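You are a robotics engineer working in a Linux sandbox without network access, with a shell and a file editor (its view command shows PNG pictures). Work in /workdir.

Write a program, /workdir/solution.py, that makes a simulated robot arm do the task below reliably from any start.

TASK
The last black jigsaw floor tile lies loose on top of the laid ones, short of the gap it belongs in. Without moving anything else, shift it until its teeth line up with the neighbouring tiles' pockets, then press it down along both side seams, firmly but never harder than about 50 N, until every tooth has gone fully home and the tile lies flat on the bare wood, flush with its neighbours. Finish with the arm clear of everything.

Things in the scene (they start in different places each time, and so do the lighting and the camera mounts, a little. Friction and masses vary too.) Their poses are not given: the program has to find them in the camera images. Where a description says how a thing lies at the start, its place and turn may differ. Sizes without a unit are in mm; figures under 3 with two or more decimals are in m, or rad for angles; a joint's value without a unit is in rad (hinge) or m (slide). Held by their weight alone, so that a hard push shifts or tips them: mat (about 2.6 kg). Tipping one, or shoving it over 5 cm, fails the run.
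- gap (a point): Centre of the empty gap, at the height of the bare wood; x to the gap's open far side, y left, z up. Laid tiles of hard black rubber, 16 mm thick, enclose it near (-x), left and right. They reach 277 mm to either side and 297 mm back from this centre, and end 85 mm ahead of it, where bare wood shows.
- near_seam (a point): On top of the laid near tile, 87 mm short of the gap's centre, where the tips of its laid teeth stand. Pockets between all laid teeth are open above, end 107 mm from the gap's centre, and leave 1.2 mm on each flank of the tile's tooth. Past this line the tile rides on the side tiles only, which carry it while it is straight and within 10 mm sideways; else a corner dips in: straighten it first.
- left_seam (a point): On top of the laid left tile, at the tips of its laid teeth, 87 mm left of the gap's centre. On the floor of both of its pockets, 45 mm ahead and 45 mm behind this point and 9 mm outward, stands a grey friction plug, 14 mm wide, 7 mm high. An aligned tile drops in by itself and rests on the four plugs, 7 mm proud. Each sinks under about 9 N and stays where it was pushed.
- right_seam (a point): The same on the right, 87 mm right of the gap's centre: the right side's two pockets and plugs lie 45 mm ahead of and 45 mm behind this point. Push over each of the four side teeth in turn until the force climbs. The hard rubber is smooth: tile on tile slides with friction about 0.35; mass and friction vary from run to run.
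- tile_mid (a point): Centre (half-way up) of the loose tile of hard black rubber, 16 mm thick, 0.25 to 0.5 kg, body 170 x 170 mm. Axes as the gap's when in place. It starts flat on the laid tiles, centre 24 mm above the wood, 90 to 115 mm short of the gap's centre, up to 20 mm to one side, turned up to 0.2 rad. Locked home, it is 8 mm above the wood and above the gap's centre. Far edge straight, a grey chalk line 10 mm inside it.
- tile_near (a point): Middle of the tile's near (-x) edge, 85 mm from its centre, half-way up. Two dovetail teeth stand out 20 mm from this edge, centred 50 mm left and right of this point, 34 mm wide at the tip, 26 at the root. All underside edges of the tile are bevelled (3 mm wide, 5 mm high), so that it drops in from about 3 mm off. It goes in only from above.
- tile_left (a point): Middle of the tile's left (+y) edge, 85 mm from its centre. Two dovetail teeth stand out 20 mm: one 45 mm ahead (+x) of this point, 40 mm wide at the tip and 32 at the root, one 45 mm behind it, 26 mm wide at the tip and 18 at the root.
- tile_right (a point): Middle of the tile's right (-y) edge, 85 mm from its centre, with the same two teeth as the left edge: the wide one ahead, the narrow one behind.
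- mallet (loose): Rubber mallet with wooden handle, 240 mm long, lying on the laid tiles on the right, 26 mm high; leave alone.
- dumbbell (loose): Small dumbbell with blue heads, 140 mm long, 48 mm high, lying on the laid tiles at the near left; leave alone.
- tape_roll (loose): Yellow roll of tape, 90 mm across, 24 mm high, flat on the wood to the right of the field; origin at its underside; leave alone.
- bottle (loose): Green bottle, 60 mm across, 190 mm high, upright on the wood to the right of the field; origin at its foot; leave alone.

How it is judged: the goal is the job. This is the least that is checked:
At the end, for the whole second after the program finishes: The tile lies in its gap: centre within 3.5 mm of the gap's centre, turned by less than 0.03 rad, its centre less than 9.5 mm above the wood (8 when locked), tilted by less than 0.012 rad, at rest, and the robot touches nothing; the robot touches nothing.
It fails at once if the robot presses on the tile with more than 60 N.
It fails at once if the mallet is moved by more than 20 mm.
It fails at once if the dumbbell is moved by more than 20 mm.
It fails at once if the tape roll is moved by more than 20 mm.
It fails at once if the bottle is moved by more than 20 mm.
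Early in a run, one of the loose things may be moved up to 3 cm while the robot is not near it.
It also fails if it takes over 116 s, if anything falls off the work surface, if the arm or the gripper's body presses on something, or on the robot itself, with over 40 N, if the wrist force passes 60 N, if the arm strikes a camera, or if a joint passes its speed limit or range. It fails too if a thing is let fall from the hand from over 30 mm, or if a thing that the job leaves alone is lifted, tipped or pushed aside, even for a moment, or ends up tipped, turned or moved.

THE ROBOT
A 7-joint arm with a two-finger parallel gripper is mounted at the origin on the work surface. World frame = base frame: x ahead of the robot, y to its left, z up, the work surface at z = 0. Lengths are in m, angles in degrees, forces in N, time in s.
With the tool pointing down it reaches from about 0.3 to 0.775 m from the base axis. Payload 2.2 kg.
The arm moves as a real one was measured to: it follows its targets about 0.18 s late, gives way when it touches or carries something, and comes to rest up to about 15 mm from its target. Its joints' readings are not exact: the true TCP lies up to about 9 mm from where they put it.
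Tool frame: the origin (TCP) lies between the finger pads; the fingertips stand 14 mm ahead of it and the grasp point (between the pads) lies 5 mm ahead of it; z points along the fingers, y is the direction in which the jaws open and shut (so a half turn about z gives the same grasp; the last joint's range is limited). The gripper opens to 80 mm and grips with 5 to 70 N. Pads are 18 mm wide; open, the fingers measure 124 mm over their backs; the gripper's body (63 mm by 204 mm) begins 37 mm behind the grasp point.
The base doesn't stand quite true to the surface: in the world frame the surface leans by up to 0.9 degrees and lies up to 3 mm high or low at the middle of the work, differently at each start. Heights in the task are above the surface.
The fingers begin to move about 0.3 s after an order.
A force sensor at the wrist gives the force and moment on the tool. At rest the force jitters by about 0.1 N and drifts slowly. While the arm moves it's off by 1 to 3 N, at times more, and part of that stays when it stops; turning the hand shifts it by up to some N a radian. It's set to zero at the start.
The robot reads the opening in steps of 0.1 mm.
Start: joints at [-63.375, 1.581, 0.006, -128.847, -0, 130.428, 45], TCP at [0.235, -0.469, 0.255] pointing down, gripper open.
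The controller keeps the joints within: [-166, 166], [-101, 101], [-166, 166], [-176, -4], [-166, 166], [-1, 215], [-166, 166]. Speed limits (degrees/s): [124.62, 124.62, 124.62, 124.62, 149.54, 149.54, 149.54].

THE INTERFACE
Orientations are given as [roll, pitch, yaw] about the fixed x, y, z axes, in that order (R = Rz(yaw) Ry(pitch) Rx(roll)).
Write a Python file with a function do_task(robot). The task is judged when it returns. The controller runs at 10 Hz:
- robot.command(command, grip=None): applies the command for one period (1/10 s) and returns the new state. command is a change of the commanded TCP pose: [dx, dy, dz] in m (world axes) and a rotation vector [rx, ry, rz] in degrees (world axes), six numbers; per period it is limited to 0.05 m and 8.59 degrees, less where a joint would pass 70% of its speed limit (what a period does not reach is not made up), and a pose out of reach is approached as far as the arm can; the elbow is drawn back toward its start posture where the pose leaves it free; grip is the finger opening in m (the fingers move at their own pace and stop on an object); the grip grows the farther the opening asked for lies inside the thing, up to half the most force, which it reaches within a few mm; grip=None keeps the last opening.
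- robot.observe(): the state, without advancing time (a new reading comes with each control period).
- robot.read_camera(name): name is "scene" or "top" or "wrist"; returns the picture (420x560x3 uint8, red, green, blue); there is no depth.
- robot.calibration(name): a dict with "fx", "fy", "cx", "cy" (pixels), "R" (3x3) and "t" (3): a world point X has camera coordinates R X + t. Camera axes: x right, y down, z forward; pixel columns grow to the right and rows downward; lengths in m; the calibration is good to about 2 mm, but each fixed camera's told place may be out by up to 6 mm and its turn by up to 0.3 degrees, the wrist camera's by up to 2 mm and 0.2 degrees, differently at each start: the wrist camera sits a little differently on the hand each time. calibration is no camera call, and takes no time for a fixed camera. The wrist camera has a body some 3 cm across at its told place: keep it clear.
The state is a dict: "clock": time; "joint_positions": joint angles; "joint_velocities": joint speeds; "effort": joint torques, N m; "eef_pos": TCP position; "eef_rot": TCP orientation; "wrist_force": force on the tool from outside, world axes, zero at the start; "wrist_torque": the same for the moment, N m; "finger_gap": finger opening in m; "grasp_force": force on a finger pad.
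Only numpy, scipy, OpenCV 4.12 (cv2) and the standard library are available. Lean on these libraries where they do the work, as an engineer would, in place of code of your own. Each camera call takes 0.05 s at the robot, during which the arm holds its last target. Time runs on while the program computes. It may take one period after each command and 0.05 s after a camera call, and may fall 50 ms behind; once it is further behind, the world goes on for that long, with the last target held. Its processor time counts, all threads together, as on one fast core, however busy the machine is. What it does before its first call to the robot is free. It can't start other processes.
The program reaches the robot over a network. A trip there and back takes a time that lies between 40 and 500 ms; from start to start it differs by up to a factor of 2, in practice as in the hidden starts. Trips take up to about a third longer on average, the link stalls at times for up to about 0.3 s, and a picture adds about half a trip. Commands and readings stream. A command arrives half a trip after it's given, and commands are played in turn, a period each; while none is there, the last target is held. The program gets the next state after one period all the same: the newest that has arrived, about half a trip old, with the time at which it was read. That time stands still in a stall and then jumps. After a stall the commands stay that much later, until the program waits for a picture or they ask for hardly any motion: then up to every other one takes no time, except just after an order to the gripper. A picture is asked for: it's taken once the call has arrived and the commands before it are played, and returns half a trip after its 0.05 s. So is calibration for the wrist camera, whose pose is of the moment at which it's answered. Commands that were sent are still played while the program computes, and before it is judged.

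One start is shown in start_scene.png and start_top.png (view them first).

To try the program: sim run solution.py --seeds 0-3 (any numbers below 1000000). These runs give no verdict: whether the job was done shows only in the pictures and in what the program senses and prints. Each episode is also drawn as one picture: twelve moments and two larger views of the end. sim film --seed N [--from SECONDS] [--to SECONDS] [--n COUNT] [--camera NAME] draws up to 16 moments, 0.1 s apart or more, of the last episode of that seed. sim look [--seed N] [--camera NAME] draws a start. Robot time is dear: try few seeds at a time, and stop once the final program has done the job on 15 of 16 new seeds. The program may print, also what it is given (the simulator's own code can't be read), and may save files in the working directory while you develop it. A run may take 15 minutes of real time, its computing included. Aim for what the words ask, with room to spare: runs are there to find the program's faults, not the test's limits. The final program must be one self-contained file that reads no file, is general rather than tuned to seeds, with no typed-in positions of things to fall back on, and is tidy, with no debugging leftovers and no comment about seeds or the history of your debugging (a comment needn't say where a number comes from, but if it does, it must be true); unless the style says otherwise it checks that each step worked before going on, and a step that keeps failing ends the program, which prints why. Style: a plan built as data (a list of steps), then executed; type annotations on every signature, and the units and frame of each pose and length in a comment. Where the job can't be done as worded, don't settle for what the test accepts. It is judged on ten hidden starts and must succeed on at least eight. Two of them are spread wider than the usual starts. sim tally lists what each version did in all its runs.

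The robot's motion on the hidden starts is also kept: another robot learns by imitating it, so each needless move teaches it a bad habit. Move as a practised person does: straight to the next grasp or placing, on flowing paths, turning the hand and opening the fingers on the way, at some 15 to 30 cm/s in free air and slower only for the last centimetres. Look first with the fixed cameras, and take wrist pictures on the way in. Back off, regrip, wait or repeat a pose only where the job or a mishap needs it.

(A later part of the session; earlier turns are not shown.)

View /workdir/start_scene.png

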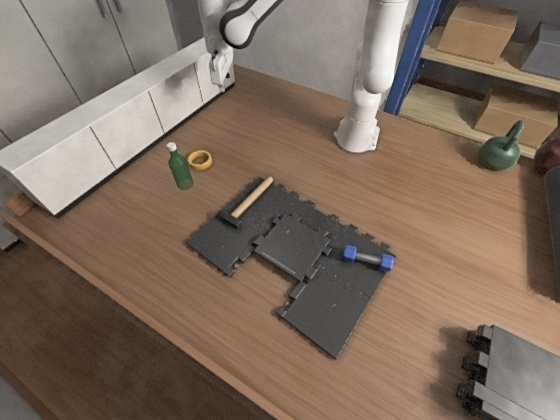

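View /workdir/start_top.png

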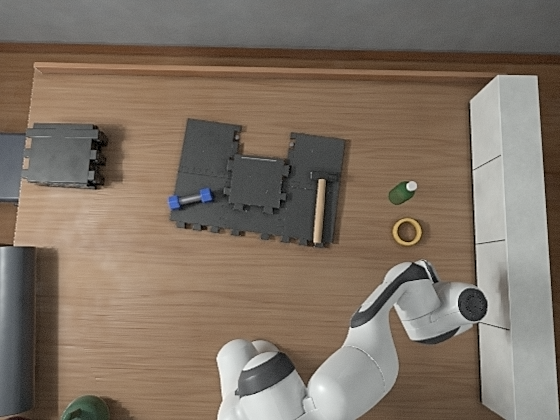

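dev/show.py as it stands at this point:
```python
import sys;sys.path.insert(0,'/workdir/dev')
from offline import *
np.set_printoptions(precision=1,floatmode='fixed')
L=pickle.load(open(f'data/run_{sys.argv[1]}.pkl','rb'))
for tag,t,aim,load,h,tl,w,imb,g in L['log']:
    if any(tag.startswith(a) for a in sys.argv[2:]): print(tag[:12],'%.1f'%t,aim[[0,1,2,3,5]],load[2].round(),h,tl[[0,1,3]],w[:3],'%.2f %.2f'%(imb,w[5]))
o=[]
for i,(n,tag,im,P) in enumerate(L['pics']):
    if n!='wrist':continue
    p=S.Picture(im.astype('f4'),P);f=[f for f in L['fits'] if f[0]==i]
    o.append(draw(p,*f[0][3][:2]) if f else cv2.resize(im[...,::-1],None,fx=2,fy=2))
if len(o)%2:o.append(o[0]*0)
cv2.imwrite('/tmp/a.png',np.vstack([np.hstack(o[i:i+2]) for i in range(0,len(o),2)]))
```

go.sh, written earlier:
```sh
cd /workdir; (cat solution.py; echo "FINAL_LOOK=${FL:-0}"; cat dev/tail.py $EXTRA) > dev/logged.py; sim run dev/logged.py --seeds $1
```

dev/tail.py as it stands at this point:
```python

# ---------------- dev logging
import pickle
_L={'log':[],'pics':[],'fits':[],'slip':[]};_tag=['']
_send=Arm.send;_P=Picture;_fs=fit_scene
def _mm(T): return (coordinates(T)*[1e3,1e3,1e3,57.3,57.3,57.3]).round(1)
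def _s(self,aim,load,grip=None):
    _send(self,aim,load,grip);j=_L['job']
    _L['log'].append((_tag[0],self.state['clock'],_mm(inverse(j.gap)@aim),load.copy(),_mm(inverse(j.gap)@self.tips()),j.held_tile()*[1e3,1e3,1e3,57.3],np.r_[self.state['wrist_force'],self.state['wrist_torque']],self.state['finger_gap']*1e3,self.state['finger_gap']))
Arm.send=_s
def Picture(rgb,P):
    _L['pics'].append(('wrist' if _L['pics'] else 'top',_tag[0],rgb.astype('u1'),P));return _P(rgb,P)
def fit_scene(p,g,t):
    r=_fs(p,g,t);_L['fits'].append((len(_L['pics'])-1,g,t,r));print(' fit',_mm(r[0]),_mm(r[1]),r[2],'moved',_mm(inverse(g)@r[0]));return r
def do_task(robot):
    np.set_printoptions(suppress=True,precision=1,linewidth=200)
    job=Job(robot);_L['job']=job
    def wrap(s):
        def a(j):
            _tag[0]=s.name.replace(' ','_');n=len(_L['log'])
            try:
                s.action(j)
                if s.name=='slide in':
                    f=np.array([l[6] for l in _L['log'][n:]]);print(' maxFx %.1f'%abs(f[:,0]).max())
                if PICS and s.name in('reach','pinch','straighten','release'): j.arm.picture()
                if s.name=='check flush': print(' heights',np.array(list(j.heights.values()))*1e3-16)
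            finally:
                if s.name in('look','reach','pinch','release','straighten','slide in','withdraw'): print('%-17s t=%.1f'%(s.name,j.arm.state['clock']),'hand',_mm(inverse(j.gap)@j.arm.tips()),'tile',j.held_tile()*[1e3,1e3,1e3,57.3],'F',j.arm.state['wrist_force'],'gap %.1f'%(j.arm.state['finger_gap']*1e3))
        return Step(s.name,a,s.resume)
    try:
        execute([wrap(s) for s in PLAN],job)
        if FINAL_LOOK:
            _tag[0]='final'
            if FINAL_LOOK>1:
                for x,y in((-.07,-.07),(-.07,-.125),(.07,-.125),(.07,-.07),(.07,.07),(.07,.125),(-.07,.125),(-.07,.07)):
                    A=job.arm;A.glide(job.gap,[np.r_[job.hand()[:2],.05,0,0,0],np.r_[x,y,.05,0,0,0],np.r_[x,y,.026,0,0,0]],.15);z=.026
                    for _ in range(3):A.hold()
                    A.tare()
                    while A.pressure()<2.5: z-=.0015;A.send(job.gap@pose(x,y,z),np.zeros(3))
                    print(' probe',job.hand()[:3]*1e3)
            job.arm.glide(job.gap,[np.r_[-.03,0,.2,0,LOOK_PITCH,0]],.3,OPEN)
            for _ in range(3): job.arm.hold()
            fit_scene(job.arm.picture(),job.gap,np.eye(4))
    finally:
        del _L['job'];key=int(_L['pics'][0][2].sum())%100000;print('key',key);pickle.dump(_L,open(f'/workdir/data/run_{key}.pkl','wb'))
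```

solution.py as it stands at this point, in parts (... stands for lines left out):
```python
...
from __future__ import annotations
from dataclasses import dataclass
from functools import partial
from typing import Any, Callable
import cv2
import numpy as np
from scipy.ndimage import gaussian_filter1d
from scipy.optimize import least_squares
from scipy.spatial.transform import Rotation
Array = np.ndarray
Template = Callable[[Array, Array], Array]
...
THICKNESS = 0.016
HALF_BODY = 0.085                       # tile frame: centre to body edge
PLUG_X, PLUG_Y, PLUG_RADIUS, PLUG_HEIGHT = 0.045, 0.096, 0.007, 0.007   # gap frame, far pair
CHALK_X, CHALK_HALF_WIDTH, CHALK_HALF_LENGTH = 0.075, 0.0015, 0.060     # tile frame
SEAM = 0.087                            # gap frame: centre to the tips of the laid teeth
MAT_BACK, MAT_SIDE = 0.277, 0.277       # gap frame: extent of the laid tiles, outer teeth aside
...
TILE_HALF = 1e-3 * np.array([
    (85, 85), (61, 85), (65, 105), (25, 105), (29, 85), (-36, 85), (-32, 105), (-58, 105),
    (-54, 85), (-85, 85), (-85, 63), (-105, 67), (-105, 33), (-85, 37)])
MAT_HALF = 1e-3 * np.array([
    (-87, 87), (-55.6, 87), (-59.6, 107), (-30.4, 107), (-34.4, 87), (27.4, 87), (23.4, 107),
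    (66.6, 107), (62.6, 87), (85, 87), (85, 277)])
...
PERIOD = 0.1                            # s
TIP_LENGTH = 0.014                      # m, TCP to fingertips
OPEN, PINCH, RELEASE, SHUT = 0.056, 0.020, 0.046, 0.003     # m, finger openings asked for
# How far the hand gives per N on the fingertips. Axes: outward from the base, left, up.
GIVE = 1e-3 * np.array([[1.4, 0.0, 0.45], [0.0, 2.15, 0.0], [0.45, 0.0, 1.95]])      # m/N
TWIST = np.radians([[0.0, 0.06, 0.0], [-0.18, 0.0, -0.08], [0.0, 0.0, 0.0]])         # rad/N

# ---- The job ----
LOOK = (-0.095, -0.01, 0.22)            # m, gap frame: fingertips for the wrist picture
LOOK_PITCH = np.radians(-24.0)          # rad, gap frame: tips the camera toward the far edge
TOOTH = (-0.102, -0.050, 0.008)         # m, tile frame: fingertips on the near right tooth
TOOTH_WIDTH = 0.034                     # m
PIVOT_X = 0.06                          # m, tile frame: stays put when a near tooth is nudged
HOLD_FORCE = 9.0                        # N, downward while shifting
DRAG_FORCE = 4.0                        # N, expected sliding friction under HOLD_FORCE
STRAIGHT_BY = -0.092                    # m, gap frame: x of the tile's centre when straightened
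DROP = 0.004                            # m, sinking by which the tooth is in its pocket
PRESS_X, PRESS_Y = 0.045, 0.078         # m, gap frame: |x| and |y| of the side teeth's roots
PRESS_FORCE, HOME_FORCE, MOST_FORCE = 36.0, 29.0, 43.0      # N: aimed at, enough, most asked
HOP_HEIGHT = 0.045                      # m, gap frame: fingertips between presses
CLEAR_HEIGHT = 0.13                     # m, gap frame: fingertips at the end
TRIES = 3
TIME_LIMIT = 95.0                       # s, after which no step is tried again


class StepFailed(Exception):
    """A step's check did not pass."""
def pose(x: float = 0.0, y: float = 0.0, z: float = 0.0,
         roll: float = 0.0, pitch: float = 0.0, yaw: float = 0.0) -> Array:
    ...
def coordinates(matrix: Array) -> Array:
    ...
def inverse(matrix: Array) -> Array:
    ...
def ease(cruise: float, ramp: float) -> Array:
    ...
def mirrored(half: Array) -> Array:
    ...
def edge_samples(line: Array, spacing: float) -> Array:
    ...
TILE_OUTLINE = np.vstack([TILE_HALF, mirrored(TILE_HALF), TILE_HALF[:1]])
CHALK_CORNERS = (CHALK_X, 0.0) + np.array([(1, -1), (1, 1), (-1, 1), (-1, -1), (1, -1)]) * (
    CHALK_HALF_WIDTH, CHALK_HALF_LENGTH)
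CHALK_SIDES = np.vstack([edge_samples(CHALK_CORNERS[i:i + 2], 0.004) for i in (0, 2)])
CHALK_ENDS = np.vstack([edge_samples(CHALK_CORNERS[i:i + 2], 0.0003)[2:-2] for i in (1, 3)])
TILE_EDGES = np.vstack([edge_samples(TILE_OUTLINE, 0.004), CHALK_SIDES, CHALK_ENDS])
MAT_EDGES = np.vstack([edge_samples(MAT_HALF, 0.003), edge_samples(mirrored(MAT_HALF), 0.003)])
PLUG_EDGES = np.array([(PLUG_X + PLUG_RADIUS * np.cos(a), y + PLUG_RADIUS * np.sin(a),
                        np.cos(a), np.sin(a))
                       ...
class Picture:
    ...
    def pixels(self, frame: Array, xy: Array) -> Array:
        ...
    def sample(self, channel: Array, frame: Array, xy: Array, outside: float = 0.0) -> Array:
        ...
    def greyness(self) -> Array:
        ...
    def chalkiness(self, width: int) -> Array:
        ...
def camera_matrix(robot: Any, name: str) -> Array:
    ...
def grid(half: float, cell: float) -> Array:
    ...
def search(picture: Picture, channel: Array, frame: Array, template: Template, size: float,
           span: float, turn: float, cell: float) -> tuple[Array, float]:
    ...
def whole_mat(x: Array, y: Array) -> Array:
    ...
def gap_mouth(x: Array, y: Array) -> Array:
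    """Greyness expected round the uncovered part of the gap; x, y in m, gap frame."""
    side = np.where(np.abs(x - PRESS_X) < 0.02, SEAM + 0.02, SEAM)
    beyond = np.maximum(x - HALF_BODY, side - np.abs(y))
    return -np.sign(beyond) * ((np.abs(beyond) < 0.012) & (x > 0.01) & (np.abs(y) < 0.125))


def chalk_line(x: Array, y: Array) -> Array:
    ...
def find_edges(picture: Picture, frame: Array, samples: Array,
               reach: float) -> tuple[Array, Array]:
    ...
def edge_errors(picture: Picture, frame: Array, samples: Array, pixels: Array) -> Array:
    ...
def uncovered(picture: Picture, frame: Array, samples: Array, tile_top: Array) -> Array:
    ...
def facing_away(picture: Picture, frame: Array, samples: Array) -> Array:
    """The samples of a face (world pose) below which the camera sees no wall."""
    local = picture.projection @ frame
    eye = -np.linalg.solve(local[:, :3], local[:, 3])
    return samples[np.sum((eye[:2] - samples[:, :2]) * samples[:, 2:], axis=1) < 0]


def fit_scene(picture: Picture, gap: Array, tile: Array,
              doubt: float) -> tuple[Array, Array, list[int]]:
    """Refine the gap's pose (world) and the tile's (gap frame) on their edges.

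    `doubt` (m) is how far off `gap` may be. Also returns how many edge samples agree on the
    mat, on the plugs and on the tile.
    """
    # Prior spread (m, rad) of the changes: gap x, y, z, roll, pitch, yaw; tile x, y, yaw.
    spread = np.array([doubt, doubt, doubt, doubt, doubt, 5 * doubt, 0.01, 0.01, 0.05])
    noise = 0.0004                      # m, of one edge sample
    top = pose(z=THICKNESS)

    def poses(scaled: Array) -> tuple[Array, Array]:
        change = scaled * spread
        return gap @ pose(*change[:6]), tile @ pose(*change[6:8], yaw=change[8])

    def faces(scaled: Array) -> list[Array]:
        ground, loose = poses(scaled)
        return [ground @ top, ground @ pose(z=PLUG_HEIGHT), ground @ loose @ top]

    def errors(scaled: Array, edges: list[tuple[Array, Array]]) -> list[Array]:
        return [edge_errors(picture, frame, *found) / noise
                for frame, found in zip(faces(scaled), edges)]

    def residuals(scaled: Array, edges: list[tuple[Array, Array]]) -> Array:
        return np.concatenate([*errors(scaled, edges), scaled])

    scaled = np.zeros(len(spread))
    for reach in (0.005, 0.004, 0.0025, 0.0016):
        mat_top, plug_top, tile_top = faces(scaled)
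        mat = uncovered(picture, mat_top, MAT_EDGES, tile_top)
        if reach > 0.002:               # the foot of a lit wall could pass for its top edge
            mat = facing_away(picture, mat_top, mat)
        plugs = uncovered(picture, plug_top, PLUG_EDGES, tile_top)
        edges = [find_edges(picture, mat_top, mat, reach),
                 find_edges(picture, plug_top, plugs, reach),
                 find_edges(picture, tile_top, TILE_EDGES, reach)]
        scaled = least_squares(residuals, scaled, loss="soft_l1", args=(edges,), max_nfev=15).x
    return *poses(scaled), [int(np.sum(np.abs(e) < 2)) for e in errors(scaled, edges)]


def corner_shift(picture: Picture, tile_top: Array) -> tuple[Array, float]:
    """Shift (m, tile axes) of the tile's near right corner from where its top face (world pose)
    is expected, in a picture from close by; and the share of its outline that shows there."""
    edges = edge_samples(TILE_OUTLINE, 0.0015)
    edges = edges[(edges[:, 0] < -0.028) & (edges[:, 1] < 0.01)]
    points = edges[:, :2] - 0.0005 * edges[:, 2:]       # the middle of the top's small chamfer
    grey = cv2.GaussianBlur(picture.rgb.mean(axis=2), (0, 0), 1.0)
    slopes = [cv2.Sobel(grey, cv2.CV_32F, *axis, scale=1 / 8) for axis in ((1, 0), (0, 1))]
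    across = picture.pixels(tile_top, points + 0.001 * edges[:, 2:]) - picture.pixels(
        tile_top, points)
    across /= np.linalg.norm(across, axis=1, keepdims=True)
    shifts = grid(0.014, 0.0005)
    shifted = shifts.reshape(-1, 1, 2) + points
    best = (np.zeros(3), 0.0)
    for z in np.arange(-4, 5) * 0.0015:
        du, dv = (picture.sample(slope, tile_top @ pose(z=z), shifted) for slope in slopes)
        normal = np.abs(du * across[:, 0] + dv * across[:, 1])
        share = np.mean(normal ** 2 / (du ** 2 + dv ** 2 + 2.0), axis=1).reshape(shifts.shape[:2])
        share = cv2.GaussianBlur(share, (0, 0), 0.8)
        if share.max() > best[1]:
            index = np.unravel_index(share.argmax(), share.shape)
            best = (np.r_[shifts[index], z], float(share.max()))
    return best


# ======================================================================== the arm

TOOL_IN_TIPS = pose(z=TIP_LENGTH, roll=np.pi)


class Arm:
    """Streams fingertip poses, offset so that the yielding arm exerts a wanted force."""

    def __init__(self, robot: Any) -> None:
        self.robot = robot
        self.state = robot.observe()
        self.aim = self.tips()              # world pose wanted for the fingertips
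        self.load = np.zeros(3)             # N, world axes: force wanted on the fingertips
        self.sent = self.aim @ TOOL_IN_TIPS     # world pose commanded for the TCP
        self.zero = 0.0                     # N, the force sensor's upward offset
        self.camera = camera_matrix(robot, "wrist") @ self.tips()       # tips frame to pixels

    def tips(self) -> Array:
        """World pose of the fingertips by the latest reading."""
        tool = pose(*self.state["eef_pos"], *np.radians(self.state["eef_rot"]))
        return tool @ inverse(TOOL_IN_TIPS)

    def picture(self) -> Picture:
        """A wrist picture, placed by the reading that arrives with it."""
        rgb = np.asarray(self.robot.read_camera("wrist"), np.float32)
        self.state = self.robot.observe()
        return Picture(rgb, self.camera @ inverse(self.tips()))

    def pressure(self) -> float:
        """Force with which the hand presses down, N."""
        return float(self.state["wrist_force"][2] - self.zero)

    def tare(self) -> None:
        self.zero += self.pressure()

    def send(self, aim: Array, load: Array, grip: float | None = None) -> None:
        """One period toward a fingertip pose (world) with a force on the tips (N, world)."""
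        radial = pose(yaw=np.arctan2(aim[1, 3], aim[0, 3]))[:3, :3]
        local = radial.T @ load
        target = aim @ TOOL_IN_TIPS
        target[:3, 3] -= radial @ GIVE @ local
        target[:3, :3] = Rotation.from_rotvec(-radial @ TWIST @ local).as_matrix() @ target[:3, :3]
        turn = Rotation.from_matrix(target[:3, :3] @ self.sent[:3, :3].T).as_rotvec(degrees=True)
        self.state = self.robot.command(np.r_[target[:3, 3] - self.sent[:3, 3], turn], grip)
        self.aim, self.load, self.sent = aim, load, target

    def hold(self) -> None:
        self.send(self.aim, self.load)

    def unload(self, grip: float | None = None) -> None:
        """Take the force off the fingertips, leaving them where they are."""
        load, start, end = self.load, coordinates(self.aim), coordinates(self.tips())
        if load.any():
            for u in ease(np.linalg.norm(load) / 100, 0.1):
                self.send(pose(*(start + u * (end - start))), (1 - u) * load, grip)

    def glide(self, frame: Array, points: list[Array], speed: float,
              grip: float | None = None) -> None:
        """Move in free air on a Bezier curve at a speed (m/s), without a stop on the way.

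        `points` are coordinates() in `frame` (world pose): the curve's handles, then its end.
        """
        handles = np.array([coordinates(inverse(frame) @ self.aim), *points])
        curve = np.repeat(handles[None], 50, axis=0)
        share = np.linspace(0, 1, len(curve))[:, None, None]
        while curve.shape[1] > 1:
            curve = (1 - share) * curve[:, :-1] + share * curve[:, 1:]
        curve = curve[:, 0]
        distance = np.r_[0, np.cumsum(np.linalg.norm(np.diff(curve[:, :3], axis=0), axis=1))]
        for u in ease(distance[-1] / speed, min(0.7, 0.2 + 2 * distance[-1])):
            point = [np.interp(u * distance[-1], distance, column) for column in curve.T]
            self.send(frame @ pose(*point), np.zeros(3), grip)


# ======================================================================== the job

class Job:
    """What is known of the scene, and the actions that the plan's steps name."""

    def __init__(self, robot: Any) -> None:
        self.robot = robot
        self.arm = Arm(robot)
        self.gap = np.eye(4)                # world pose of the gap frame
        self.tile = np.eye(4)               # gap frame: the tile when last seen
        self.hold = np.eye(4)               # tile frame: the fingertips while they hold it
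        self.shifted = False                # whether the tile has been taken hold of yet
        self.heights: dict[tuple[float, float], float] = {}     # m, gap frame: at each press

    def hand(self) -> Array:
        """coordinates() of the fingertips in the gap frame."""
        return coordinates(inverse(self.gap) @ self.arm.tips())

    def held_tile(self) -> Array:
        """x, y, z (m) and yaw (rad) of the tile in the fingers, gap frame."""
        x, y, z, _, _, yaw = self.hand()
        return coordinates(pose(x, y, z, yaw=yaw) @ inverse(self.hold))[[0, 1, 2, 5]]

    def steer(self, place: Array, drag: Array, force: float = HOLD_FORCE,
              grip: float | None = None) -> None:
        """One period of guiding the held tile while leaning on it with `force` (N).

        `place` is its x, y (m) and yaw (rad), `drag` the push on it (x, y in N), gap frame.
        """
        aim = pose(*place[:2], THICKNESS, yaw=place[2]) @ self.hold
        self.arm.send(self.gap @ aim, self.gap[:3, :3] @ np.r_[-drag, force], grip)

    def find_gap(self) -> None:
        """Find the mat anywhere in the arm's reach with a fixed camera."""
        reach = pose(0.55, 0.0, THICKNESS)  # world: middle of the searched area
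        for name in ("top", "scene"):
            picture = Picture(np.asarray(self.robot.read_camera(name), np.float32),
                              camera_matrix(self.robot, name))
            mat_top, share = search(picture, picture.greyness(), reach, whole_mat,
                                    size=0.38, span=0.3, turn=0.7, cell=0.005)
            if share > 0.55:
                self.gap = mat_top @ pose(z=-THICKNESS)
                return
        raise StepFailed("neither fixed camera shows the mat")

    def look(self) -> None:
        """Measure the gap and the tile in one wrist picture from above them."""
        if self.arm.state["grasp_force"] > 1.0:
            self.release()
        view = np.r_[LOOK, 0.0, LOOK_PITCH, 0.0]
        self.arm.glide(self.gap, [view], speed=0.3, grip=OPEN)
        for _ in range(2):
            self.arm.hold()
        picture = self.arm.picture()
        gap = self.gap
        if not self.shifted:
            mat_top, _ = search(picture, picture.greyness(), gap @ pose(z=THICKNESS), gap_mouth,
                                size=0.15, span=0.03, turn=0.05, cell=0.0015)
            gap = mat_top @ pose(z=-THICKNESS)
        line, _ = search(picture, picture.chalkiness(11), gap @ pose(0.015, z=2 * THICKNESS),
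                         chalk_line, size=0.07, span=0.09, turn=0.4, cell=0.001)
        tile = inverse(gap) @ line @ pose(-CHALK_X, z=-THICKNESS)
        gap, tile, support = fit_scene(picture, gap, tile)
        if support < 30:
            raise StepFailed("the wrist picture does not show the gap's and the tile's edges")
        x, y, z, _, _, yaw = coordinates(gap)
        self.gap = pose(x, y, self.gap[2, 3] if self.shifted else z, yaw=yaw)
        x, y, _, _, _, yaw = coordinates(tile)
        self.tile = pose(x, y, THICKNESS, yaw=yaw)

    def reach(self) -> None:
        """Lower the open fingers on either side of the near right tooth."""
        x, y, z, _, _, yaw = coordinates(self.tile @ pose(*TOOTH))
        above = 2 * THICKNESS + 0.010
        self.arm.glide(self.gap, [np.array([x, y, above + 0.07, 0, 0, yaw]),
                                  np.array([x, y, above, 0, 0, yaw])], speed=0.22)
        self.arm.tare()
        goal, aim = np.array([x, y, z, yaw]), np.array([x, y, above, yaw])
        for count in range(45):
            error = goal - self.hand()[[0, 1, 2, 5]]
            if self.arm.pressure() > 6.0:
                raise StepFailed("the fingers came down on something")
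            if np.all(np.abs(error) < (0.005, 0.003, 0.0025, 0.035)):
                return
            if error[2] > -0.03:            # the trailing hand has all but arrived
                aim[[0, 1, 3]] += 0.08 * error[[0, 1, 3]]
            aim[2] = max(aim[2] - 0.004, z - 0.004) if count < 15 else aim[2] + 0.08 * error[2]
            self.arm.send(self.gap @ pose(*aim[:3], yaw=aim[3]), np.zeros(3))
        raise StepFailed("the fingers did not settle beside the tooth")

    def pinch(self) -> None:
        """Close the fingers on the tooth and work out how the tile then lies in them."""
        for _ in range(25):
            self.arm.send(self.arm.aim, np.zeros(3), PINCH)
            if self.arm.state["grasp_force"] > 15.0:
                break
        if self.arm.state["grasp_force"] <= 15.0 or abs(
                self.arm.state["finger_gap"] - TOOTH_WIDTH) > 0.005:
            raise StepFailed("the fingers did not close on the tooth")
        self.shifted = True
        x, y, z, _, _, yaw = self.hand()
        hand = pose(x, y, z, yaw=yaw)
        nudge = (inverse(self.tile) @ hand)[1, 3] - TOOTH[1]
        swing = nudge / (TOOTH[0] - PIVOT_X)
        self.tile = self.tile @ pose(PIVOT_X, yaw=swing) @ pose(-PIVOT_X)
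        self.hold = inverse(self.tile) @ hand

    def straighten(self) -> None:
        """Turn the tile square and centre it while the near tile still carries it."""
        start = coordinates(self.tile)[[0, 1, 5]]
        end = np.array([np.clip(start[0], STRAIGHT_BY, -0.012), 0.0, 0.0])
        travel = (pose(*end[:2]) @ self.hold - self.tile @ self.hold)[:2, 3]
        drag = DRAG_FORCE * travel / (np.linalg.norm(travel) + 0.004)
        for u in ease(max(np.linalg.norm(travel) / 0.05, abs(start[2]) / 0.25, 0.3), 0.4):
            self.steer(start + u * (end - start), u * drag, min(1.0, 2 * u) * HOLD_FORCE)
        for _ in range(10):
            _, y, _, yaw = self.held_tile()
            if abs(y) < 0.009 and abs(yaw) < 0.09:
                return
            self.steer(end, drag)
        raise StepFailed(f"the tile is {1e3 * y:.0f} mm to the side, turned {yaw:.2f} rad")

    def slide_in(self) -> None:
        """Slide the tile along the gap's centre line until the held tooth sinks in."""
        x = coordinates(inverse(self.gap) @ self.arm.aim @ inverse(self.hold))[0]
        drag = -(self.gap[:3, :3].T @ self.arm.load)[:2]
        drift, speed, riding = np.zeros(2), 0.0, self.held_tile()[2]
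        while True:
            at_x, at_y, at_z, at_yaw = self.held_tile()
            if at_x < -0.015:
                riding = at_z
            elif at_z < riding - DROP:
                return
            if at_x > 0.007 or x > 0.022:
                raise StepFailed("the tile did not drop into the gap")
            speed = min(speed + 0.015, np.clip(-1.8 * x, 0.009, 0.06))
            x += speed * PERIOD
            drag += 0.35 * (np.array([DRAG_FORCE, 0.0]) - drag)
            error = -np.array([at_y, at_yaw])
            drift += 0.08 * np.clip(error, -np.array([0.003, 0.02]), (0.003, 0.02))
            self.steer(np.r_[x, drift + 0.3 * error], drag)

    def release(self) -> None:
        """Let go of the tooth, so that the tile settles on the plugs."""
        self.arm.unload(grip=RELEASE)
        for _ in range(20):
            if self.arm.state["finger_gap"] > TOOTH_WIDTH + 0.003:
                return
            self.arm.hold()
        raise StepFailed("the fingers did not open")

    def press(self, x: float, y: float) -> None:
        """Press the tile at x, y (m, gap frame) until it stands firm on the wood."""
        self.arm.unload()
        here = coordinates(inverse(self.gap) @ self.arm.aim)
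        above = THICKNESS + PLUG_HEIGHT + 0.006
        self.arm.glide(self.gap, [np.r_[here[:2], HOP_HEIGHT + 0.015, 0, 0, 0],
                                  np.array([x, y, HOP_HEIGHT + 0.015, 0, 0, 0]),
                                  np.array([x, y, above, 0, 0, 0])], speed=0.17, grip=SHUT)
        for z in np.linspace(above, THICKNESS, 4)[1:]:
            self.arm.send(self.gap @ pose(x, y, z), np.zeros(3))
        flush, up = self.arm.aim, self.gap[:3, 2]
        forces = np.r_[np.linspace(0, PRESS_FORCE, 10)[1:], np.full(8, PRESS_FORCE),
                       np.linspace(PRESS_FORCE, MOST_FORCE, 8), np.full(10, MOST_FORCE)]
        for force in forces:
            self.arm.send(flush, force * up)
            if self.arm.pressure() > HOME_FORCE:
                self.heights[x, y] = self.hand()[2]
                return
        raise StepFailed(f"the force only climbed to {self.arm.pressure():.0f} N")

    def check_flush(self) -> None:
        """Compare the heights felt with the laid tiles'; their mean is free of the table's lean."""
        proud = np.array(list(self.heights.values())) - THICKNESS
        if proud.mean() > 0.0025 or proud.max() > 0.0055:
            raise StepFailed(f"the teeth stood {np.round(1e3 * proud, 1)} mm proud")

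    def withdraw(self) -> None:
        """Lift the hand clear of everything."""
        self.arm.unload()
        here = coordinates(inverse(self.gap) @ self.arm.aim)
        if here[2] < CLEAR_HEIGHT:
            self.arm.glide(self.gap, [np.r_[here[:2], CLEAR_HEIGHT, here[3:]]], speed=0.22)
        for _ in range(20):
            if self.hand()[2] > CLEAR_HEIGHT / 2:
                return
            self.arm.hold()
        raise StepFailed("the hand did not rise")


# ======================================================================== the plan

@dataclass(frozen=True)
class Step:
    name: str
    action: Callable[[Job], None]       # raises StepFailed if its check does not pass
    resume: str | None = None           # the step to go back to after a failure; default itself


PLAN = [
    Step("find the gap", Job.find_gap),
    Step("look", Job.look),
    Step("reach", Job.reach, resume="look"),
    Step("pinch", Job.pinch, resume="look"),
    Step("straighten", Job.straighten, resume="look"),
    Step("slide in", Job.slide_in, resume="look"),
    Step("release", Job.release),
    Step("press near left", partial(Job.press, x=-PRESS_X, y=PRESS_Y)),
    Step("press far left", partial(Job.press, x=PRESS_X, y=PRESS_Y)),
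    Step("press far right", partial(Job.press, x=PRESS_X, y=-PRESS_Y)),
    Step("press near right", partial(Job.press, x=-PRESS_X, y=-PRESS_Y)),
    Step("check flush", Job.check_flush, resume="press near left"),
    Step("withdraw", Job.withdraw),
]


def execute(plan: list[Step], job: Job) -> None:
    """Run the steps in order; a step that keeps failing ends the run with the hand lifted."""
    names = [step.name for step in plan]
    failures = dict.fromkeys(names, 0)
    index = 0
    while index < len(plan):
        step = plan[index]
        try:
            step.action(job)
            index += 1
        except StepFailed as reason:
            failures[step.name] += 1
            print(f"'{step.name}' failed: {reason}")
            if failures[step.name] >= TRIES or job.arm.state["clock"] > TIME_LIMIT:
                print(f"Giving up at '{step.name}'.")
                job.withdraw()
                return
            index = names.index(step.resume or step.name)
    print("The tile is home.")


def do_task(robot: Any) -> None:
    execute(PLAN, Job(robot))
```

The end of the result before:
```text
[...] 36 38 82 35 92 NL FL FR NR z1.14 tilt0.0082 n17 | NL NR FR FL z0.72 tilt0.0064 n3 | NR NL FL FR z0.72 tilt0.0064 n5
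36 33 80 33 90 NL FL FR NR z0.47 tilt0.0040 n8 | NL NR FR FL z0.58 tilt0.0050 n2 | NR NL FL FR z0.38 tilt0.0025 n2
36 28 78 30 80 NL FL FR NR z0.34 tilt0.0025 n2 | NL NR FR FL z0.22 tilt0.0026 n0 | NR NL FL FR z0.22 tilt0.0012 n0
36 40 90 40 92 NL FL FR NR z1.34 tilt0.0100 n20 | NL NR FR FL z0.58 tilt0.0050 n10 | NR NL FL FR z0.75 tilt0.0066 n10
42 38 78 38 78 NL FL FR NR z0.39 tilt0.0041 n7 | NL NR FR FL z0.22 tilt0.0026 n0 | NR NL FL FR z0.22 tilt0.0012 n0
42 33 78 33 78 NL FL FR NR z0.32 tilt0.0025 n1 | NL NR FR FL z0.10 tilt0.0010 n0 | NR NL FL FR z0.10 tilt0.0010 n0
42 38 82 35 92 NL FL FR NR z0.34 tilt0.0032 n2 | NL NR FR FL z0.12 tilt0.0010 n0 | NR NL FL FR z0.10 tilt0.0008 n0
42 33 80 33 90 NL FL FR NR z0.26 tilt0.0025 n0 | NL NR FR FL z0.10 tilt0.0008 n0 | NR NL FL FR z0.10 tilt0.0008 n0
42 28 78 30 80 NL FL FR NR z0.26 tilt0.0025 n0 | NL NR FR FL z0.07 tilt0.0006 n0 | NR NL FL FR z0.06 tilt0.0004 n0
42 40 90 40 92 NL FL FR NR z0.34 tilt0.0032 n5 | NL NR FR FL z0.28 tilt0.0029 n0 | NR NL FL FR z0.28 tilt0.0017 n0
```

```bash
cd /workdir; python3 - <<'E'
s=open('solution.py').read()
def rep(a,b):
    global s
    assert s.count(a)==1,a
    s=s.replace(a,b)
def between(a,b,new):
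    global s
    i=s.index(a);j=s.index(b,i);s=s[:i]+new+s[j:]
between('LOOK = (','TOOTH = (','''LOOK = (-0.09, -0.01, 0.22)             # m, gap frame: fingertips for the first wrist picture
LOOK_PITCH = np.radians(-26.0)          # rad, gap frame: tips the camera toward the far edge
HOVER_HEIGHT = 0.055                    # m, gap frame: fingertips for the close picture
''')
rep('DROP = 0.004 ','DROP = 0.003 ')
between('PRESS_X, PRESS_Y =','CLEAR_HEIGHT','''PRESS_X, PRESS_Y = 0.036, 0.080         # m, gap frame: |x|, |y| at the side teeth's roots
PRESS_FORCE, HOME_FORCE, MOST_FORCE = 40.0, 36.0, 45.0      # N: aimed at, enough, most asked
HOP_HEIGHT = 0.06                       # m, gap frame: curve handles between presses
''')
rep('''
# ---- The job ----''','''SHORTFALL = 0.007                       # m, by which joint friction ends an outward hop early

# ---- The job ----''')
rep('np.abs(x - PRESS_X) < 0.02','np.abs(x - PLUG_X) < 0.02')
between('def fit_scene','    noise =','''def fit_scene(picture: Picture, gap: Array, tile: Array,
              gap_known: bool) -> tuple[Array, Array, list[int]]:
    """Refine the gap's pose (world) and the tile's (gap frame) on their edges.

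    The gap is kept if it is known; otherwise the tile's height above it is. Also returns how
    many edge samples agree on the mat, on the plugs and on the tile.
    """
    # Prior spread (m, rad) of the changes: gap x, y, z, roll, pitch, yaw; tile x, y, z, yaw.
    free, height = (0.0, 0.01) if gap_known else (0.01, 0.0)
    spread = np.array([free] * 5 + [5 * free, 0.01, 0.01, height, 0.05])
''')
rep('pose(*change[6:8], yaw=change[8])','pose(*change[6:9], yaw=change[9])')
rep('edge_samples(TILE_OUTLINE, 0.0015)','edge_samples(TILE_OUTLINE, 0.0025)')
rep('''grid(0.014, 0.0005)''','''grid(0.0132, 0.0006)''')
rep('np.arange(-4, 5) * 0.0015','np.arange(-6, 5) * 0.0015')
rep('''    def hold(self) -> None:
        self.send(self.aim, self.load)
''','''    def wait(self, periods: int = 1) -> None:
        for _ in range(periods):
            self.send(self.aim, self.load)
''')
rep('def unload(self, grip: float | None = None) -> None:','def unload(self) -> None:')
rep('(1 - u) * load, grip)','(1 - u) * load)')
rep('''in `frame` (world pose): the curve's handles, then its end.
''','''in `frame` (world pose): the curve's handles, then its end.
        The fingers are ordered to `grip` (m) once under way, clear of where they were.
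''')
rep('np.zeros(3), grip)\n\n\n','np.zeros(3), grip if u > 0.5 else None)\n\n\n')
rep('''        self.tile = np.eye(4) ''','''        self.gap_from_above = np.eye(4)     # the same as it appears from LOOK
        self.tile = np.eye(4) ''')
rep('''        self.heights:''','''        self.seated = False                 # whether the tile lies in the gap
        self.heights:''')
between('    def look(','    def pinch(','''    def look(self) -> None:
        """Measure the gap and the tile in one wrist picture from above them."""
        if self.arm.state["grasp_force"] > 1.0:
            self.arm.unload()
            self.open_fingers()
        self.arm.unload()
        here = coordinates(inverse(self.gap) @ self.arm.aim)
        here[2] = max(here[2], CLEAR_HEIGHT)
        self.arm.glide(self.gap, [here, np.r_[LOOK, 0.0, LOOK_PITCH, 0.0]], speed=0.3, grip=OPEN)
        self.arm.wait(2)
        picture = self.arm.picture()
        gap = self.gap_from_above
        if not self.shifted:
            mat_top, _ = search(picture, picture.greyness(), self.gap @ pose(z=THICKNESS),
                                gap_mouth, size=0.15, span=0.03, turn=0.05, cell=0.0015)
            gap = mat_top @ pose(z=-THICKNESS)
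        line, _ = search(picture, picture.chalkiness(11), gap @ pose(0.015, z=2 * THICKNESS),
                         chalk_line, size=0.07, span=0.09, turn=0.4, cell=0.001)
        tile = inverse(gap) @ line @ pose(-CHALK_X, z=-THICKNESS)
        gap, tile, (on_mat, on_plugs, on_tile) = fit_scene(picture, gap, tile, self.shifted)
        if on_tile < 100 or (not self.shifted and (on_mat < 50 or on_plugs < 25)):
            raise StepFailed("the wrist picture does not show the gap's and the tile's edges")
        x, y, z, _, _, yaw = coordinates(tile)
        self.tile = pose(x, y, THICKNESS, yaw=yaw)
        self.seated = z < (THICKNESS + PLUG_HEIGHT) / 2 and np.hypot(x, y) < 0.005
        if not self.shifted:
            x, y, z, _, _, yaw = coordinates(gap)
            self.gap_from_above, self.gap = gap, pose(x, y, z, yaw=yaw)

    def hover(self) -> None:
        """Come down over the tooth; a close picture takes out the joint readings' error."""
        x, y, _, _, _, yaw = coordinates(self.tile @ pose(*TOOTH))
        self.arm.glide(self.gap, [np.array([x, y, CLEAR_HEIGHT, 0, 0, yaw]),
                                  np.array([x, y, HOVER_HEIGHT, 0, 0, yaw])], speed=0.28)
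        self.arm.wait(2)
        shift, share = corner_shift(self.arm.picture(), self.gap @ self.tile @ pose(z=THICKNESS))
        if share < 0.45:
            raise StepFailed("the close picture does not show the tile's corner")
        self.gap = self.gap @ pose(*(self.tile[:3, :3] @ shift))

    def straddle(self) -> None:
        """Lower the open fingers on either side of the near right tooth."""
        planar = [0, 1, 2, 5]               # x, y, z (m) and yaw (rad), gap frame
        goal = coordinates(self.tile @ pose(*TOOTH))[planar]
        start = coordinates(inverse(self.gap) @ self.arm.aim)[planar]
        end = goal + (start - self.hand()[planar]) * (1, 1, 0, 1) - (0, 0, 0.0025, 0)
        self.arm.tare()
        path = [start + (end - start) * np.array([min(1, 2 * u)] * 2 + [u, u])
                for u in ease(0.4, 0.3)]
        for count in range(40):
            error = goal - self.hand()[planar]
            if self.arm.pressure() > 6.0:
                raise StepFailed("the fingers came down on something")
            if np.all(np.abs(error) < (0.0045, 0.003, 0.003, 0.035)):
                return
            if count > len(path) + 4:
                end += 0.1 * error
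            x, y, z, yaw = path[count] if count < len(path) else end
            self.arm.send(self.gap @ pose(x, y, z, yaw=yaw), np.zeros(3))
        raise StepFailed("the fingers did not settle beside the tooth")

''')
between('    def release(','    def press(','''    def open_fingers(self) -> None:
        for _ in range(25):
            self.arm.send(self.arm.aim, self.arm.load, RELEASE)
            if self.arm.state["finger_gap"] > TOOTH_WIDTH + 0.002:
                return
        raise StepFailed("the fingers did not open")

    def release(self) -> None:
        """Follow the tooth down and let go; the fingertips then rest on the laid tile."""
        x, y, _, _, _, yaw = self.hand()
        self.arm.send(self.gap @ pose(x + 0.002, y, THICKNESS, yaw=yaw),
                      HOLD_FORCE * self.gap[:3, 2], RELEASE)
        self.open_fingers()
        if self.arm.pressure() > 2.0:
            self.gap = self.gap @ pose(z=self.hand()[2] - THICKNESS)
        self.seated = True

''')
between('''        self.arm.glide(self.gap, [np.r_[here[:2], HOP''','''        for z in np.linspace(above''','''        lead = x + SHORTFALL
        rise = np.r_[here[:2], HOP_HEIGHT, 0, 0, 0]
        self.arm.glide(self.gap, [rise, rise, np.array([lead, y, HOP_HEIGHT, 0, 0, 0]),
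                                  np.array([lead, y, above, 0, 0, 0])], speed=0.22, grip=SHUT)
''')
rep('self.gap @ pose(x, y, z), np.zeros(3))\n        flush','self.gap @ pose(lead, y, z), np.zeros(3))\n        flush')
rep('proud.mean() > 0.0025 or proud.max() > 0.0055','proud.mean() > 0.004 or proud.max() > 0.0065')
rep('Compare the heights felt with the laid tiles\'; their mean is free of the table\'s lean.','Compare the heights felt at the teeth with the laid tile\'s, allowing for table lean.')
rep('self.arm.hold()','self.arm.wait()')
between('    resume: str','def execute','''    resume: str | None = None           # the step to go back to after a failure; default itself
    shifting: bool = False              # left out once the tile lies in the gap


PLAN = [
    Step("find the gap", Job.find_gap),
    Step("look", Job.look),
    Step("hover", Job.hover, resume="look", shifting=True),
    Step("straddle", Job.straddle, resume="look", shifting=True),
    Step("pinch", Job.pinch, resume="look", shifting=True),
    Step("straighten", Job.straighten, resume="look", shifting=True),
    Step("slide in", Job.slide_in, resume="look", shifting=True),
    Step("release", Job.release, shifting=True),
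    Step("press near right", partial(Job.press, x=-PRESS_X, y=-PRESS_Y)),
    Step("press near left", partial(Job.press, x=-PRESS_X, y=PRESS_Y)),
    Step("press far left", partial(Job.press, x=PRESS_X, y=PRESS_Y)),
    Step("press far right", partial(Job.press, x=PRESS_X, y=-PRESS_Y)),
    Step("check flush", Job.check_flush, resume="look"),
    Step("withdraw", Job.withdraw),
]


''')
rep('''            step.action(job)
''','''            if not (step.shifting and job.seated):
                step.action(job)
''')
open('solution.py','w').write(s)

s=open('dev/tail.py').read()
between('def fit_scene','def do_task','''def fit_scene(p,g,t,k):
    r=_fs(p,g,t,k);_L['fits'].append((len(_L['pics'])-1,g,t,r));print(' fit',_mm(r[0]),_mm(r[1]),r[2]);return r
_cs=corner_shift
def corner_shift(p,t):
    r=_cs(p,t);print(' corner',r[0]*1e3,round(r[1],2));return r
''')
rep("'reach','pinch','release',","'hover','pinch','release',")
rep("('reach','pinch','straighten','release')","('pinch','release')")
rep("s.resume)","s.resume,s.shifting)")
s=s.replace("for _ in range(3): job.arm.hold()","job.arm.wait(3)").replace("for _ in range(3):A.hold()","A.wait(3)")
rep("np.r_[-.03,0,.2,0,LOOK_PITCH,0]","np.r_[LOOK,0,LOOK_PITCH,0]")
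rep("job.gap,np.eye(4))","job.gap_from_above,pose(z=.001),True)")
rep("                if s.name=='check","                if s.name.startswith('press'): print(' ',s.name,(j.hand()[:3]*1e3),'%.0f N'%j.arm.pressure())\n                if s.name=='check")
open('dev/tail.py','w').write(s)
E
FL=2 bash dev/go.sh 2;  python3 dev/show.py 11717 strad pin rel press_near_r
```

```text
seed 2: ran (58.33 s, 0.49 s of it while the program computed)
  peaks (forces smoothed over 0.04 s; joint_speed as a share of its limit): {'wrist_N': 44.65, 'joint_speed': 0.36}
  printed:
     fit [672.  -46.3   5.9  -0.7  -0.1  -4.8] [-99.6   8.6  16.    0.    0.  -10. ] [166, 55, 204]
    look              t=4.3 hand [-101.3   -2.7  214.7   -0.2  -25.2   -0.7] tile [-101.3   -2.7  214.7   -0.7] F [-0.1  0.1  0.3] gap 56.0
     corner [-1.8  5.4 -1.5] 0.75
    hover             t=6.8 hand [-212.3  -28.5   57.7   -0.1    0.4   -9.1] tile [-212.3  -28.5   57.7   -9.1] F [-0.1  0.2  0.1] gap 56.0
    pinch             t=9.3 hand [-210.6  -22.7   25.1   -0.3    0.3  -10.4] tile [-99.6   8.5  16.  -10. ] F [-0.1 -0.1  0.6] gap 31.8
    straighten        t=10.6 hand [-207.   -34.1   24.8   -0.4   -0.1   -5.1] tile [-99.4   7.4  15.7  -4.6] F [-0.9  3.7  7.6] gap 31.8
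     maxFx 3.8
    slide in          t=14.1 hand [-106.1  -51.    22.4   -0.6   -0.6   -0.5] tile [-2.2 -1.1 13.3 -0.1] F [ 3.7 -1.8  1.4] gap 31.8
    release           t=14.9 hand [-104.7  -54.2   16.    -0.7   -0.1   -1. ] tile [-0.3 -5.1  6.9 -0.5] F [-4.9 -3.3 14.4] gap 36.5
      press near right [-38.1 -77.7  17. ] 38 N
      press near left [-38.1  80.2  17.4] 40 N
      press far left [34.6 79.6 18.2] 42 N
      press far right [ 33.6 -80.6  16.6] 39 N
     heights [1.  1.4 2.2 0.6]
    withdraw          t=29.8 hand [ 43.6 -81.1  72.2  -1.4   0.4  -1.1] tile [148.  -32.3  63.1  -0.6] F [-0.1 -0.1 -0.5] gap 3.0
    The tile is home.
     probe [-68.3 -69.8  16.5]
     probe [ -76.1 -124.    15.9]
     probe [  63.3 -126.1   17.8]
     probe [ 67.8 -67.7  18.4]
     probe [64.  70.2 19.9]
     probe [ 62.5 125.   20.5]
     probe [-67.9 124.5  18.6]
     probe [-69.9  69.2  18. ]
     fit [672.  -46.3   5.9  -0.7  -0.1  -4.8] [1.2 1.1 1.  0.  0.  0.1] [48, 0, 248]
    key 11717
seed 2 drawn, picture: /workdir/pics/film_28_2.png
1 run
straddle 7.0 [-207.6  -28.2   55.3    0.0  -10.0] 0.0 [-212.3  -28.6   57.6   -0.2    0.4   -9.1] [-212.3  -28.6   -9.1] [-0.0  0.1  0.1] 55.96 -0.00
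straddle 7.1 [-206.7  -26.8   50.9    0.0  -10.2] 0.0 [-212.3  -28.7   57.6   -0.2    0.4   -9.1] [-212.3  -28.7   -9.1] [-0.1  0.1  0.1] 55.96 -0.00
straddle 7.2 [-205.1  -24.4   43.4    0.0  -10.4] 0.0 [-212.3  -28.7   57.6   -0.2    0.4   -9.1] [-212.3  -28.7   -9.1] [-0.1 -0.0  0.2] 55.96 -0.01
straddle 7.3 [-204.2  -23.0   34.6    0.0  -10.6] 0.0 [-212.3  -28.7   57.6   -0.2    0.4   -9.1] [-212.3  -28.7   -9.1] [-0.1  0.1  0.1] 55.96 -0.01
straddle 7.3 [-204.2  -23.0   27.1    0.0  -10.8] 0.0 [-212.3  -28.7   57.6   -0.2    0.4   -9.1] [-212.3  -28.7   -9.1] [-0.1  0.1  0.2] 55.96 0.01
straddle 7.5 [-204.2  -23.0   22.7    0.0  -10.9] 0.0 [-212.3  -28.7   57.6   -0.2    0.4   -9.1] [-212.3  -28.7   -9.1] [-0.1  0.1  0.2] 55.96 -0.00
straddle 7.6 [-204.2  -23.0   21.5    0.0  -10.9] 0.0 [-212.0  -28.5   57.5   -0.2    0.3   -9.1] [-212.0  -28.5   -9.1] [-0.0 -0.1  0.5] 55.96 -0.00
straddle 7.7 [-204.2  -23.0   21.5    0.0  -10.9] 0.0 [-212.0  -26.4   53.8   -0.2    0.2   -9.3] [-212.0  -26.4   -9.3] [0.1 0.1 0.4] 55.96 0.00
straddle 7.8 [-204.2  -23.0   21.5    0.0  -10.9] 0.0 [-212.5  -24.0   46.8   -0.1    0.2   -9.5] [-212.5  -24.0   -9.5] [-0.5  0.0  0.6] 55.96 0.00
straddle 7.9 [-204.2  -23.0   21.5    0.0  -10.9] 0.0 [-212.9  -22.5   38.8   -0.0    0.2   -9.8] [-212.9  -22.5   -9.8] [-0.5 -0.1  0.2] 55.96 0.00
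straddle 8.0 [-204.2  -23.0   21.5    0.0  -10.9] 0.0 [-213.1  -22.1   31.5   -0.0    0.4   -9.9] [-213.1  -22.1   -9.9] [-0.0  0.2  0.2] 55.96 0.00
straddle 8.1 [-204.2  -23.0   21.5    0.0  -10.9] 0.0 [-213.0  -22.3   27.3    0.0    0.4  -10.0] [-213.0  -22.3  -10.0] [-0.1  0.4  0.3] 55.96 0.00
straddle 8.2 [-203.8  -23.0   21.2    0.0  -11.0] 0.0 [-212.5  -22.7   25.0   -0.0    0.5  -10.0] [-212.5  -22.7  -10.0] [ 0.2  0.1 -0.1] 55.96 -0.01
pinch 8.3 [-203.8  -23.0   21.2    0.0  -11.0] 0.0 [-211.9  -23.0   24.7   -0.1    0.4  -10.0] [-211.9  -23.0  -10.0] [-0.1  0.1  0.1] 55.96 -0.00
pinch 8.4 [-203.8  -23.0   21.2    0.0  -11.0] 0.0 [-211.2  -23.1   25.0   -0.1    0.4  -10.0] [-211.2  -23.1  -10.0] [-0.1  0.1  0.2] 55.96 0.00
pinch 8.5 [-203.8  -23.0   21.2    0.0  -11.0] 0.0 [-210.9  -23.1   25.1   -0.2    0.3  -10.0] [-210.9  -23.1  -10.0] [0.2 0.1 0.1] 55.96 -0.00
pinch 8.6 [-203.8  -23.0   21.2    0.0  -11.0] 0.0 [-210.9  -23.1   25.1   -0.2    0.3   -9.9] [-210.9  -23.1   -9.9] [0.1 0.1 0.0] 55.96 0.00
pinch 8.7 [-203.8  -23.0   21.2    0.0  -11.0] 0.0 [-210.8  -23.1   25.1   -0.2    0.3  -10.0] [-210.8  -23.1  -10.0] [ 0.1  0.1 -0.1] 55.96 -0.01
pinch 8.8 [-203.8  -23.0   21.2    0.0  -11.0] 0.0 [-210.7  -23.1   25.1   -0.2    0.3  -10.1] [-210.7  -23.1  -10.1] [0.1 0.0 0.2] 55.96 0.00
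pinch 8.9 [-203.8  -23.0   21.2    0.0  -11.0] 0.0 [-210.6  -23.0   25.2   -0.2    0.3  -10.1] [-210.6  -23.0  -10.1] [0.0 0.1 0.1] 55.96 0.00
pinch 8.9 [-203.8  -23.0   21.2    0.0  -11.0] 0.0 [-210.6  -23.0   25.2   -0.3    0.3  -10.2] [-210.6  -23.0  -10.2] [0.1 0.1 0.1] 55.32 0.00
pinch 9.1 [-203.8  -23.0   21.2    0.0  -11.0] 0.0 [-210.6  -22.8   25.1   -0.3    0.3  -10.3] [-210.6  -22.8  -10.3] [0.1 0.1 0.1] 41.94 -0.00
pinch 9.2 [-203.8  -23.0   21.2    0.0  -11.0] 0.0 [-210.6  -22.8   25.1   -0.3    0.3  -10.4] [-210.6  -22.8  -10.4] [ 0.6  1.2 -0.3] 33.70 -0.02
pinch 9.3 [-203.8  -23.0   21.2    0.0  -11.0] 0.0 [-210.6  -22.7   25.1   -0.3    0.3  -10.4] [-210.6  -22.7  -10.4] [-0.1 -0.1  0.6] 31.78 0.03
release 14.1 [-104.1  -51.0   16.0    0.0   -0.5] 9.0 [-105.4  -51.2   22.2   -0.6   -0.6   -0.5] [-1.4 -1.4 -0.1] [ 1.0 -1.5  0.1] 31.78 0.07
release 14.2 [-104.1  -51.0   16.0    0.0   -0.5] 9.0 [-104.4  -52.0   18.5   -0.6   -0.5   -0.6] [-0.4 -2.2 -0.1] [-0.2 -1.2 -1.0] 31.78 0.07
release 14.4 [-104.1  -51.0   16.0    0.0   -0.5] 9.0 [-104.4  -52.0   16.1   -0.6   -0.2   -0.6] [-0.3 -2.2 -0.1] [-2.5 -0.7  2.9] 31.78 0.09
release 14.5 [-104.1  -51.0   16.0    0.0   -0.5] 9.0 [-104.3  -52.0   16.1   -0.6   -0.2   -0.6] [-0.3 -2.2 -0.1] [-2.7 -0.5  2.8] 31.78 0.09
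release 14.6 [-104.1  -51.0   16.0    0.0   -0.5] 9.0 [-104.3  -52.1   16.2   -0.6   -0.2   -0.6] [-0.3 -2.2 -0.1] [-2.9 -0.6  2.6] 31.78 0.10
release 14.7 [-104.1  -51.0   16.0    0.0   -0.5] 9.0 [-104.6  -52.1   15.7   -0.6   -0.1   -0.6] [-0.5 -2.4 -0.2] [-0.6 -0.5 13.7] 31.78 0.13
release 14.8 [-104.1  -51.0   16.0    0.0   -0.5] 9.0 [-104.6  -52.0   15.6   -0.5   -0.1   -0.8] [-0.3 -2.7 -0.3] [-2.4 -0.8 11.3] 31.78 0.29
release 14.9 [-104.1  -51.0   16.0    0.0   -0.5] 9.0 [-104.7  -54.2   15.7   -0.7   -0.1   -1.0] [-0.3 -5.1 -0.5] [-4.9 -3.3 14.4] 36.49 0.14
press_near_r 15.0 [-104.4  -52.6   16.2   -0.3   -0.8] 4.0 [-104.9  -57.4   16.1   -0.8   -0.1   -1.2] [-0.4 -8.7 -0.7] [-6.0 -2.1 14.5] 43.01 0.18
press_near_r 15.1 [-104.7  -54.2   16.0   -0.7   -1.0] 0.0 [-105.0  -58.7   16.1   -0.8   -0.1   -1.3] [ -0.4 -10.2  -0.8] [-5.9 -3.2 14.7] 45.48 0.20
press_near_r 15.2 [-104.7  -54.2   17.7   -0.6   -0.9] 0.0 [-105.0  -58.9   16.1   -0.8   -0.1   -1.3] [ -0.4 -10.4  -0.8] [-5.9 -3.2 14.6] 45.90 0.20
press_near_r 15.3 [-104.7  -54.2   24.4   -0.5   -0.8] 0.0 [-105.0  -58.9   16.1   -0.8   -0.1   -1.3] [ -0.4 -10.4  -0.8] [-5.9 -3.3 14.5] 45.90 0.20
press_near_r 15.4 [-103.7  -54.5   37.7   -0.3   -0.5] 0.0 [-105.0  -59.0   16.2   -0.8   -0.1   -1.3] [ -0.4 -10.5  -0.8] [-5.4 -2.9 12.8] 45.90 0.18
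press_near_r 15.5 [-94.1 -57.8  52.2  -0.1  -0.2] 0.0 [-104.9  -59.0   16.3   -0.9   -0.1   -1.3] [ -0.3 -10.5  -0.8] [-4.6 -1.9  8.2] 46.01 0.15
press_near_r 15.6 [-75.5 -64.2  55.4  -0.0  -0.0] 0.0 [-104.8  -59.0   16.5   -1.0   -0.1   -1.2] [ -0.2 -10.4  -0.8] [-3.3 -1.3  3.7] 46.01 0.10
press_near_r 15.7 [-56.6 -70.6  52.5  -0.0  -0.0] 0.0 [-104.7  -58.5   16.6   -1.0   -0.1   -1.1] [-0.2 -9.8 -0.7] [-0.2 -0.7  1.1] 46.01 -0.00
press_near_r 15.8 [-40.4 -76.1  45.9  -0.0  -0.0] 0.0 [-104.2  -56.6   17.3   -1.0   -0.2   -1.0] [ 0.2 -7.5 -0.5] [-0.3  0.6 -0.2] 46.01 -0.00
press_near_r 15.9 [-31.2 -79.3  37.0  -0.0  -0.0] 0.0 [-102.7  -55.0   21.4   -1.0   -0.4   -0.9] [ 1.6 -5.8 -0.4] [ 0.2  1.0 -0.8] 46.01 0.00
press_near_r 16.0 [-29.1 -80.0  30.7  -0.0  -0.0] 0.0 [-100.1  -55.3   31.2   -1.0   -0.4   -1.0] [ 4.3 -6.2 -0.5] [-1.2 -0.3 -0.7] 46.01 -0.00
press_near_r 16.1 [-29.0 -80.0  29.0   0.0   0.0] 0.0 [-92.8 -56.5  43.4  -1.1  -0.5  -1.0] [11.5 -7.4 -0.5] [-1.1  1.5  0.6] 46.01 -0.01
press_near_r 16.2 [-29.0 -80.0  24.7   0.0   0.0] 0.0 [-77.6 -60.8  56.4  -1.1  -0.7  -0.9] [ 26.7 -11.7  -0.5] [0.0 0.4 0.5] 46.01 -0.00
press_near_r 16.3 [-29.0 -80.0  20.3   0.0   0.0] 0.0 [-63.5 -66.6  61.7  -1.1  -0.8  -0.9] [ 40.9 -17.5  -0.5] [0.5 0.5 2.1] 46.01 -0.01
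press_near_r 16.4 [-29.0 -80.0  16.0   0.0   0.0] 0.0 [-52.8 -71.4  59.6  -1.1  -0.8  -1.0] [ 51.6 -22.4  -0.5] [ 0.7 -0.6  1.4] 41.94 -0.01
press_near_r 16.5 [-29.0 -80.0  16.0   0.0   0.0] 4.0 [-43.0 -75.9  48.8  -1.1  -0.6  -1.0] [ 61.4 -26.9  -0.5] [ 0.8 -0.8  0.6] 31.14 0.00
press_near_r 16.6 [-29.0 -80.0  16.0   0.0   0.0] 9.0 [-40.2 -77.1  40.5  -1.1  -0.3  -1.0] [ 64.2 -28.0  -0.5] [ 0.4 -0.3 -0.4] 23.65 -0.01
press_near_r 16.7 [-29.0 -80.0  16.0   0.0   0.0] 13.0 [-38.6 -77.4  31.4  -1.1   0.0  -1.0] [ 65.8 -28.3  -0.5] [-0.2  0.2 -0.6] 12.84 0.00
press_near_r 16.8 [-29.0 -80.0  16.0   0.0   0.0] 18.0 [-37.9 -77.4  26.5  -1.0   0.3  -0.9] [ 66.4 -28.3  -0.5] [-0.1 -0.2 -0.2] 4.71 -0.00
press_near_r 16.8 [-29.0 -80.0  16.0   0.0   0.0] 22.0 [-37.9 -77.4  26.5  -1.0   0.3  -0.9] [ 66.4 -28.3  -0.5] [-0.1 -0.2 -0.2] 4.71 -0.00
press_near_r 17.0 [-29.0 -80.0  16.0   0.0   0.0] 27.0 [-37.3 -77.4  23.5  -1.0   0.4  -0.9] [ 67.0 -28.3  -0.5] [-3.0  1.4  8.0] 3.00 0.03
press_near_r 17.1 [-29.0 -80.0  16.0   0.0   0.0] 31.0 [-37.4 -77.4  23.3  -1.0   0.4  -0.9] [ 66.9 -28.2  -0.4] [-4.1  1.0 13.4] 3.00 0.04
press_near_r 17.2 [-29.0 -80.0  16.0   0.0   0.0] 36.0 [-37.7 -77.4  22.6  -1.0   0.4  -0.9] [ 66.6 -28.1  -0.4] [-2.7 -0.5 14.7] 3.00 0.03
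press_near_r 17.3 [-29.0 -80.0  16.0   0.0   0.0] 40.0 [-38.4 -77.6  19.7  -1.0   0.7  -0.9] [ 65.9 -28.4  -0.4] [-4.4  0.1 25.5] 3.00 0.02
press_near_r 17.4 [-29.0 -80.0  16.0   0.0   0.0] 40.0 [-38.3 -77.7  19.0  -1.0   0.7  -0.9] [ 66.0 -28.4  -0.4] [-4.9  0.2 24.8] 3.00 0.05
press_near_r 17.5 [-29.0 -80.0  16.0   0.0   0.0] 40.0 [-38.3 -77.7  18.8  -1.0   0.7  -0.9] [ 66.0 -28.4  -0.4] [-4.3 -0.1 25.8] 3.00 0.05
press_near_r 17.5 [-29.0 -80.0  16.0   0.0   0.0] 40.0 [-38.2 -77.7  17.9  -0.9   0.7  -0.9] [ 66.1 -28.5  -0.4] [-4.5 -0.1 28.8] 3.00 0.05
press_near_r 17.7 [-29.0 -80.0  16.0   0.0   0.0] 40.0 [-38.1 -77.7  17.0  -0.9   0.8  -0.8] [ 66.2 -28.4  -0.4] [-7.0  0.4 38.2] 3.00 0.08
```

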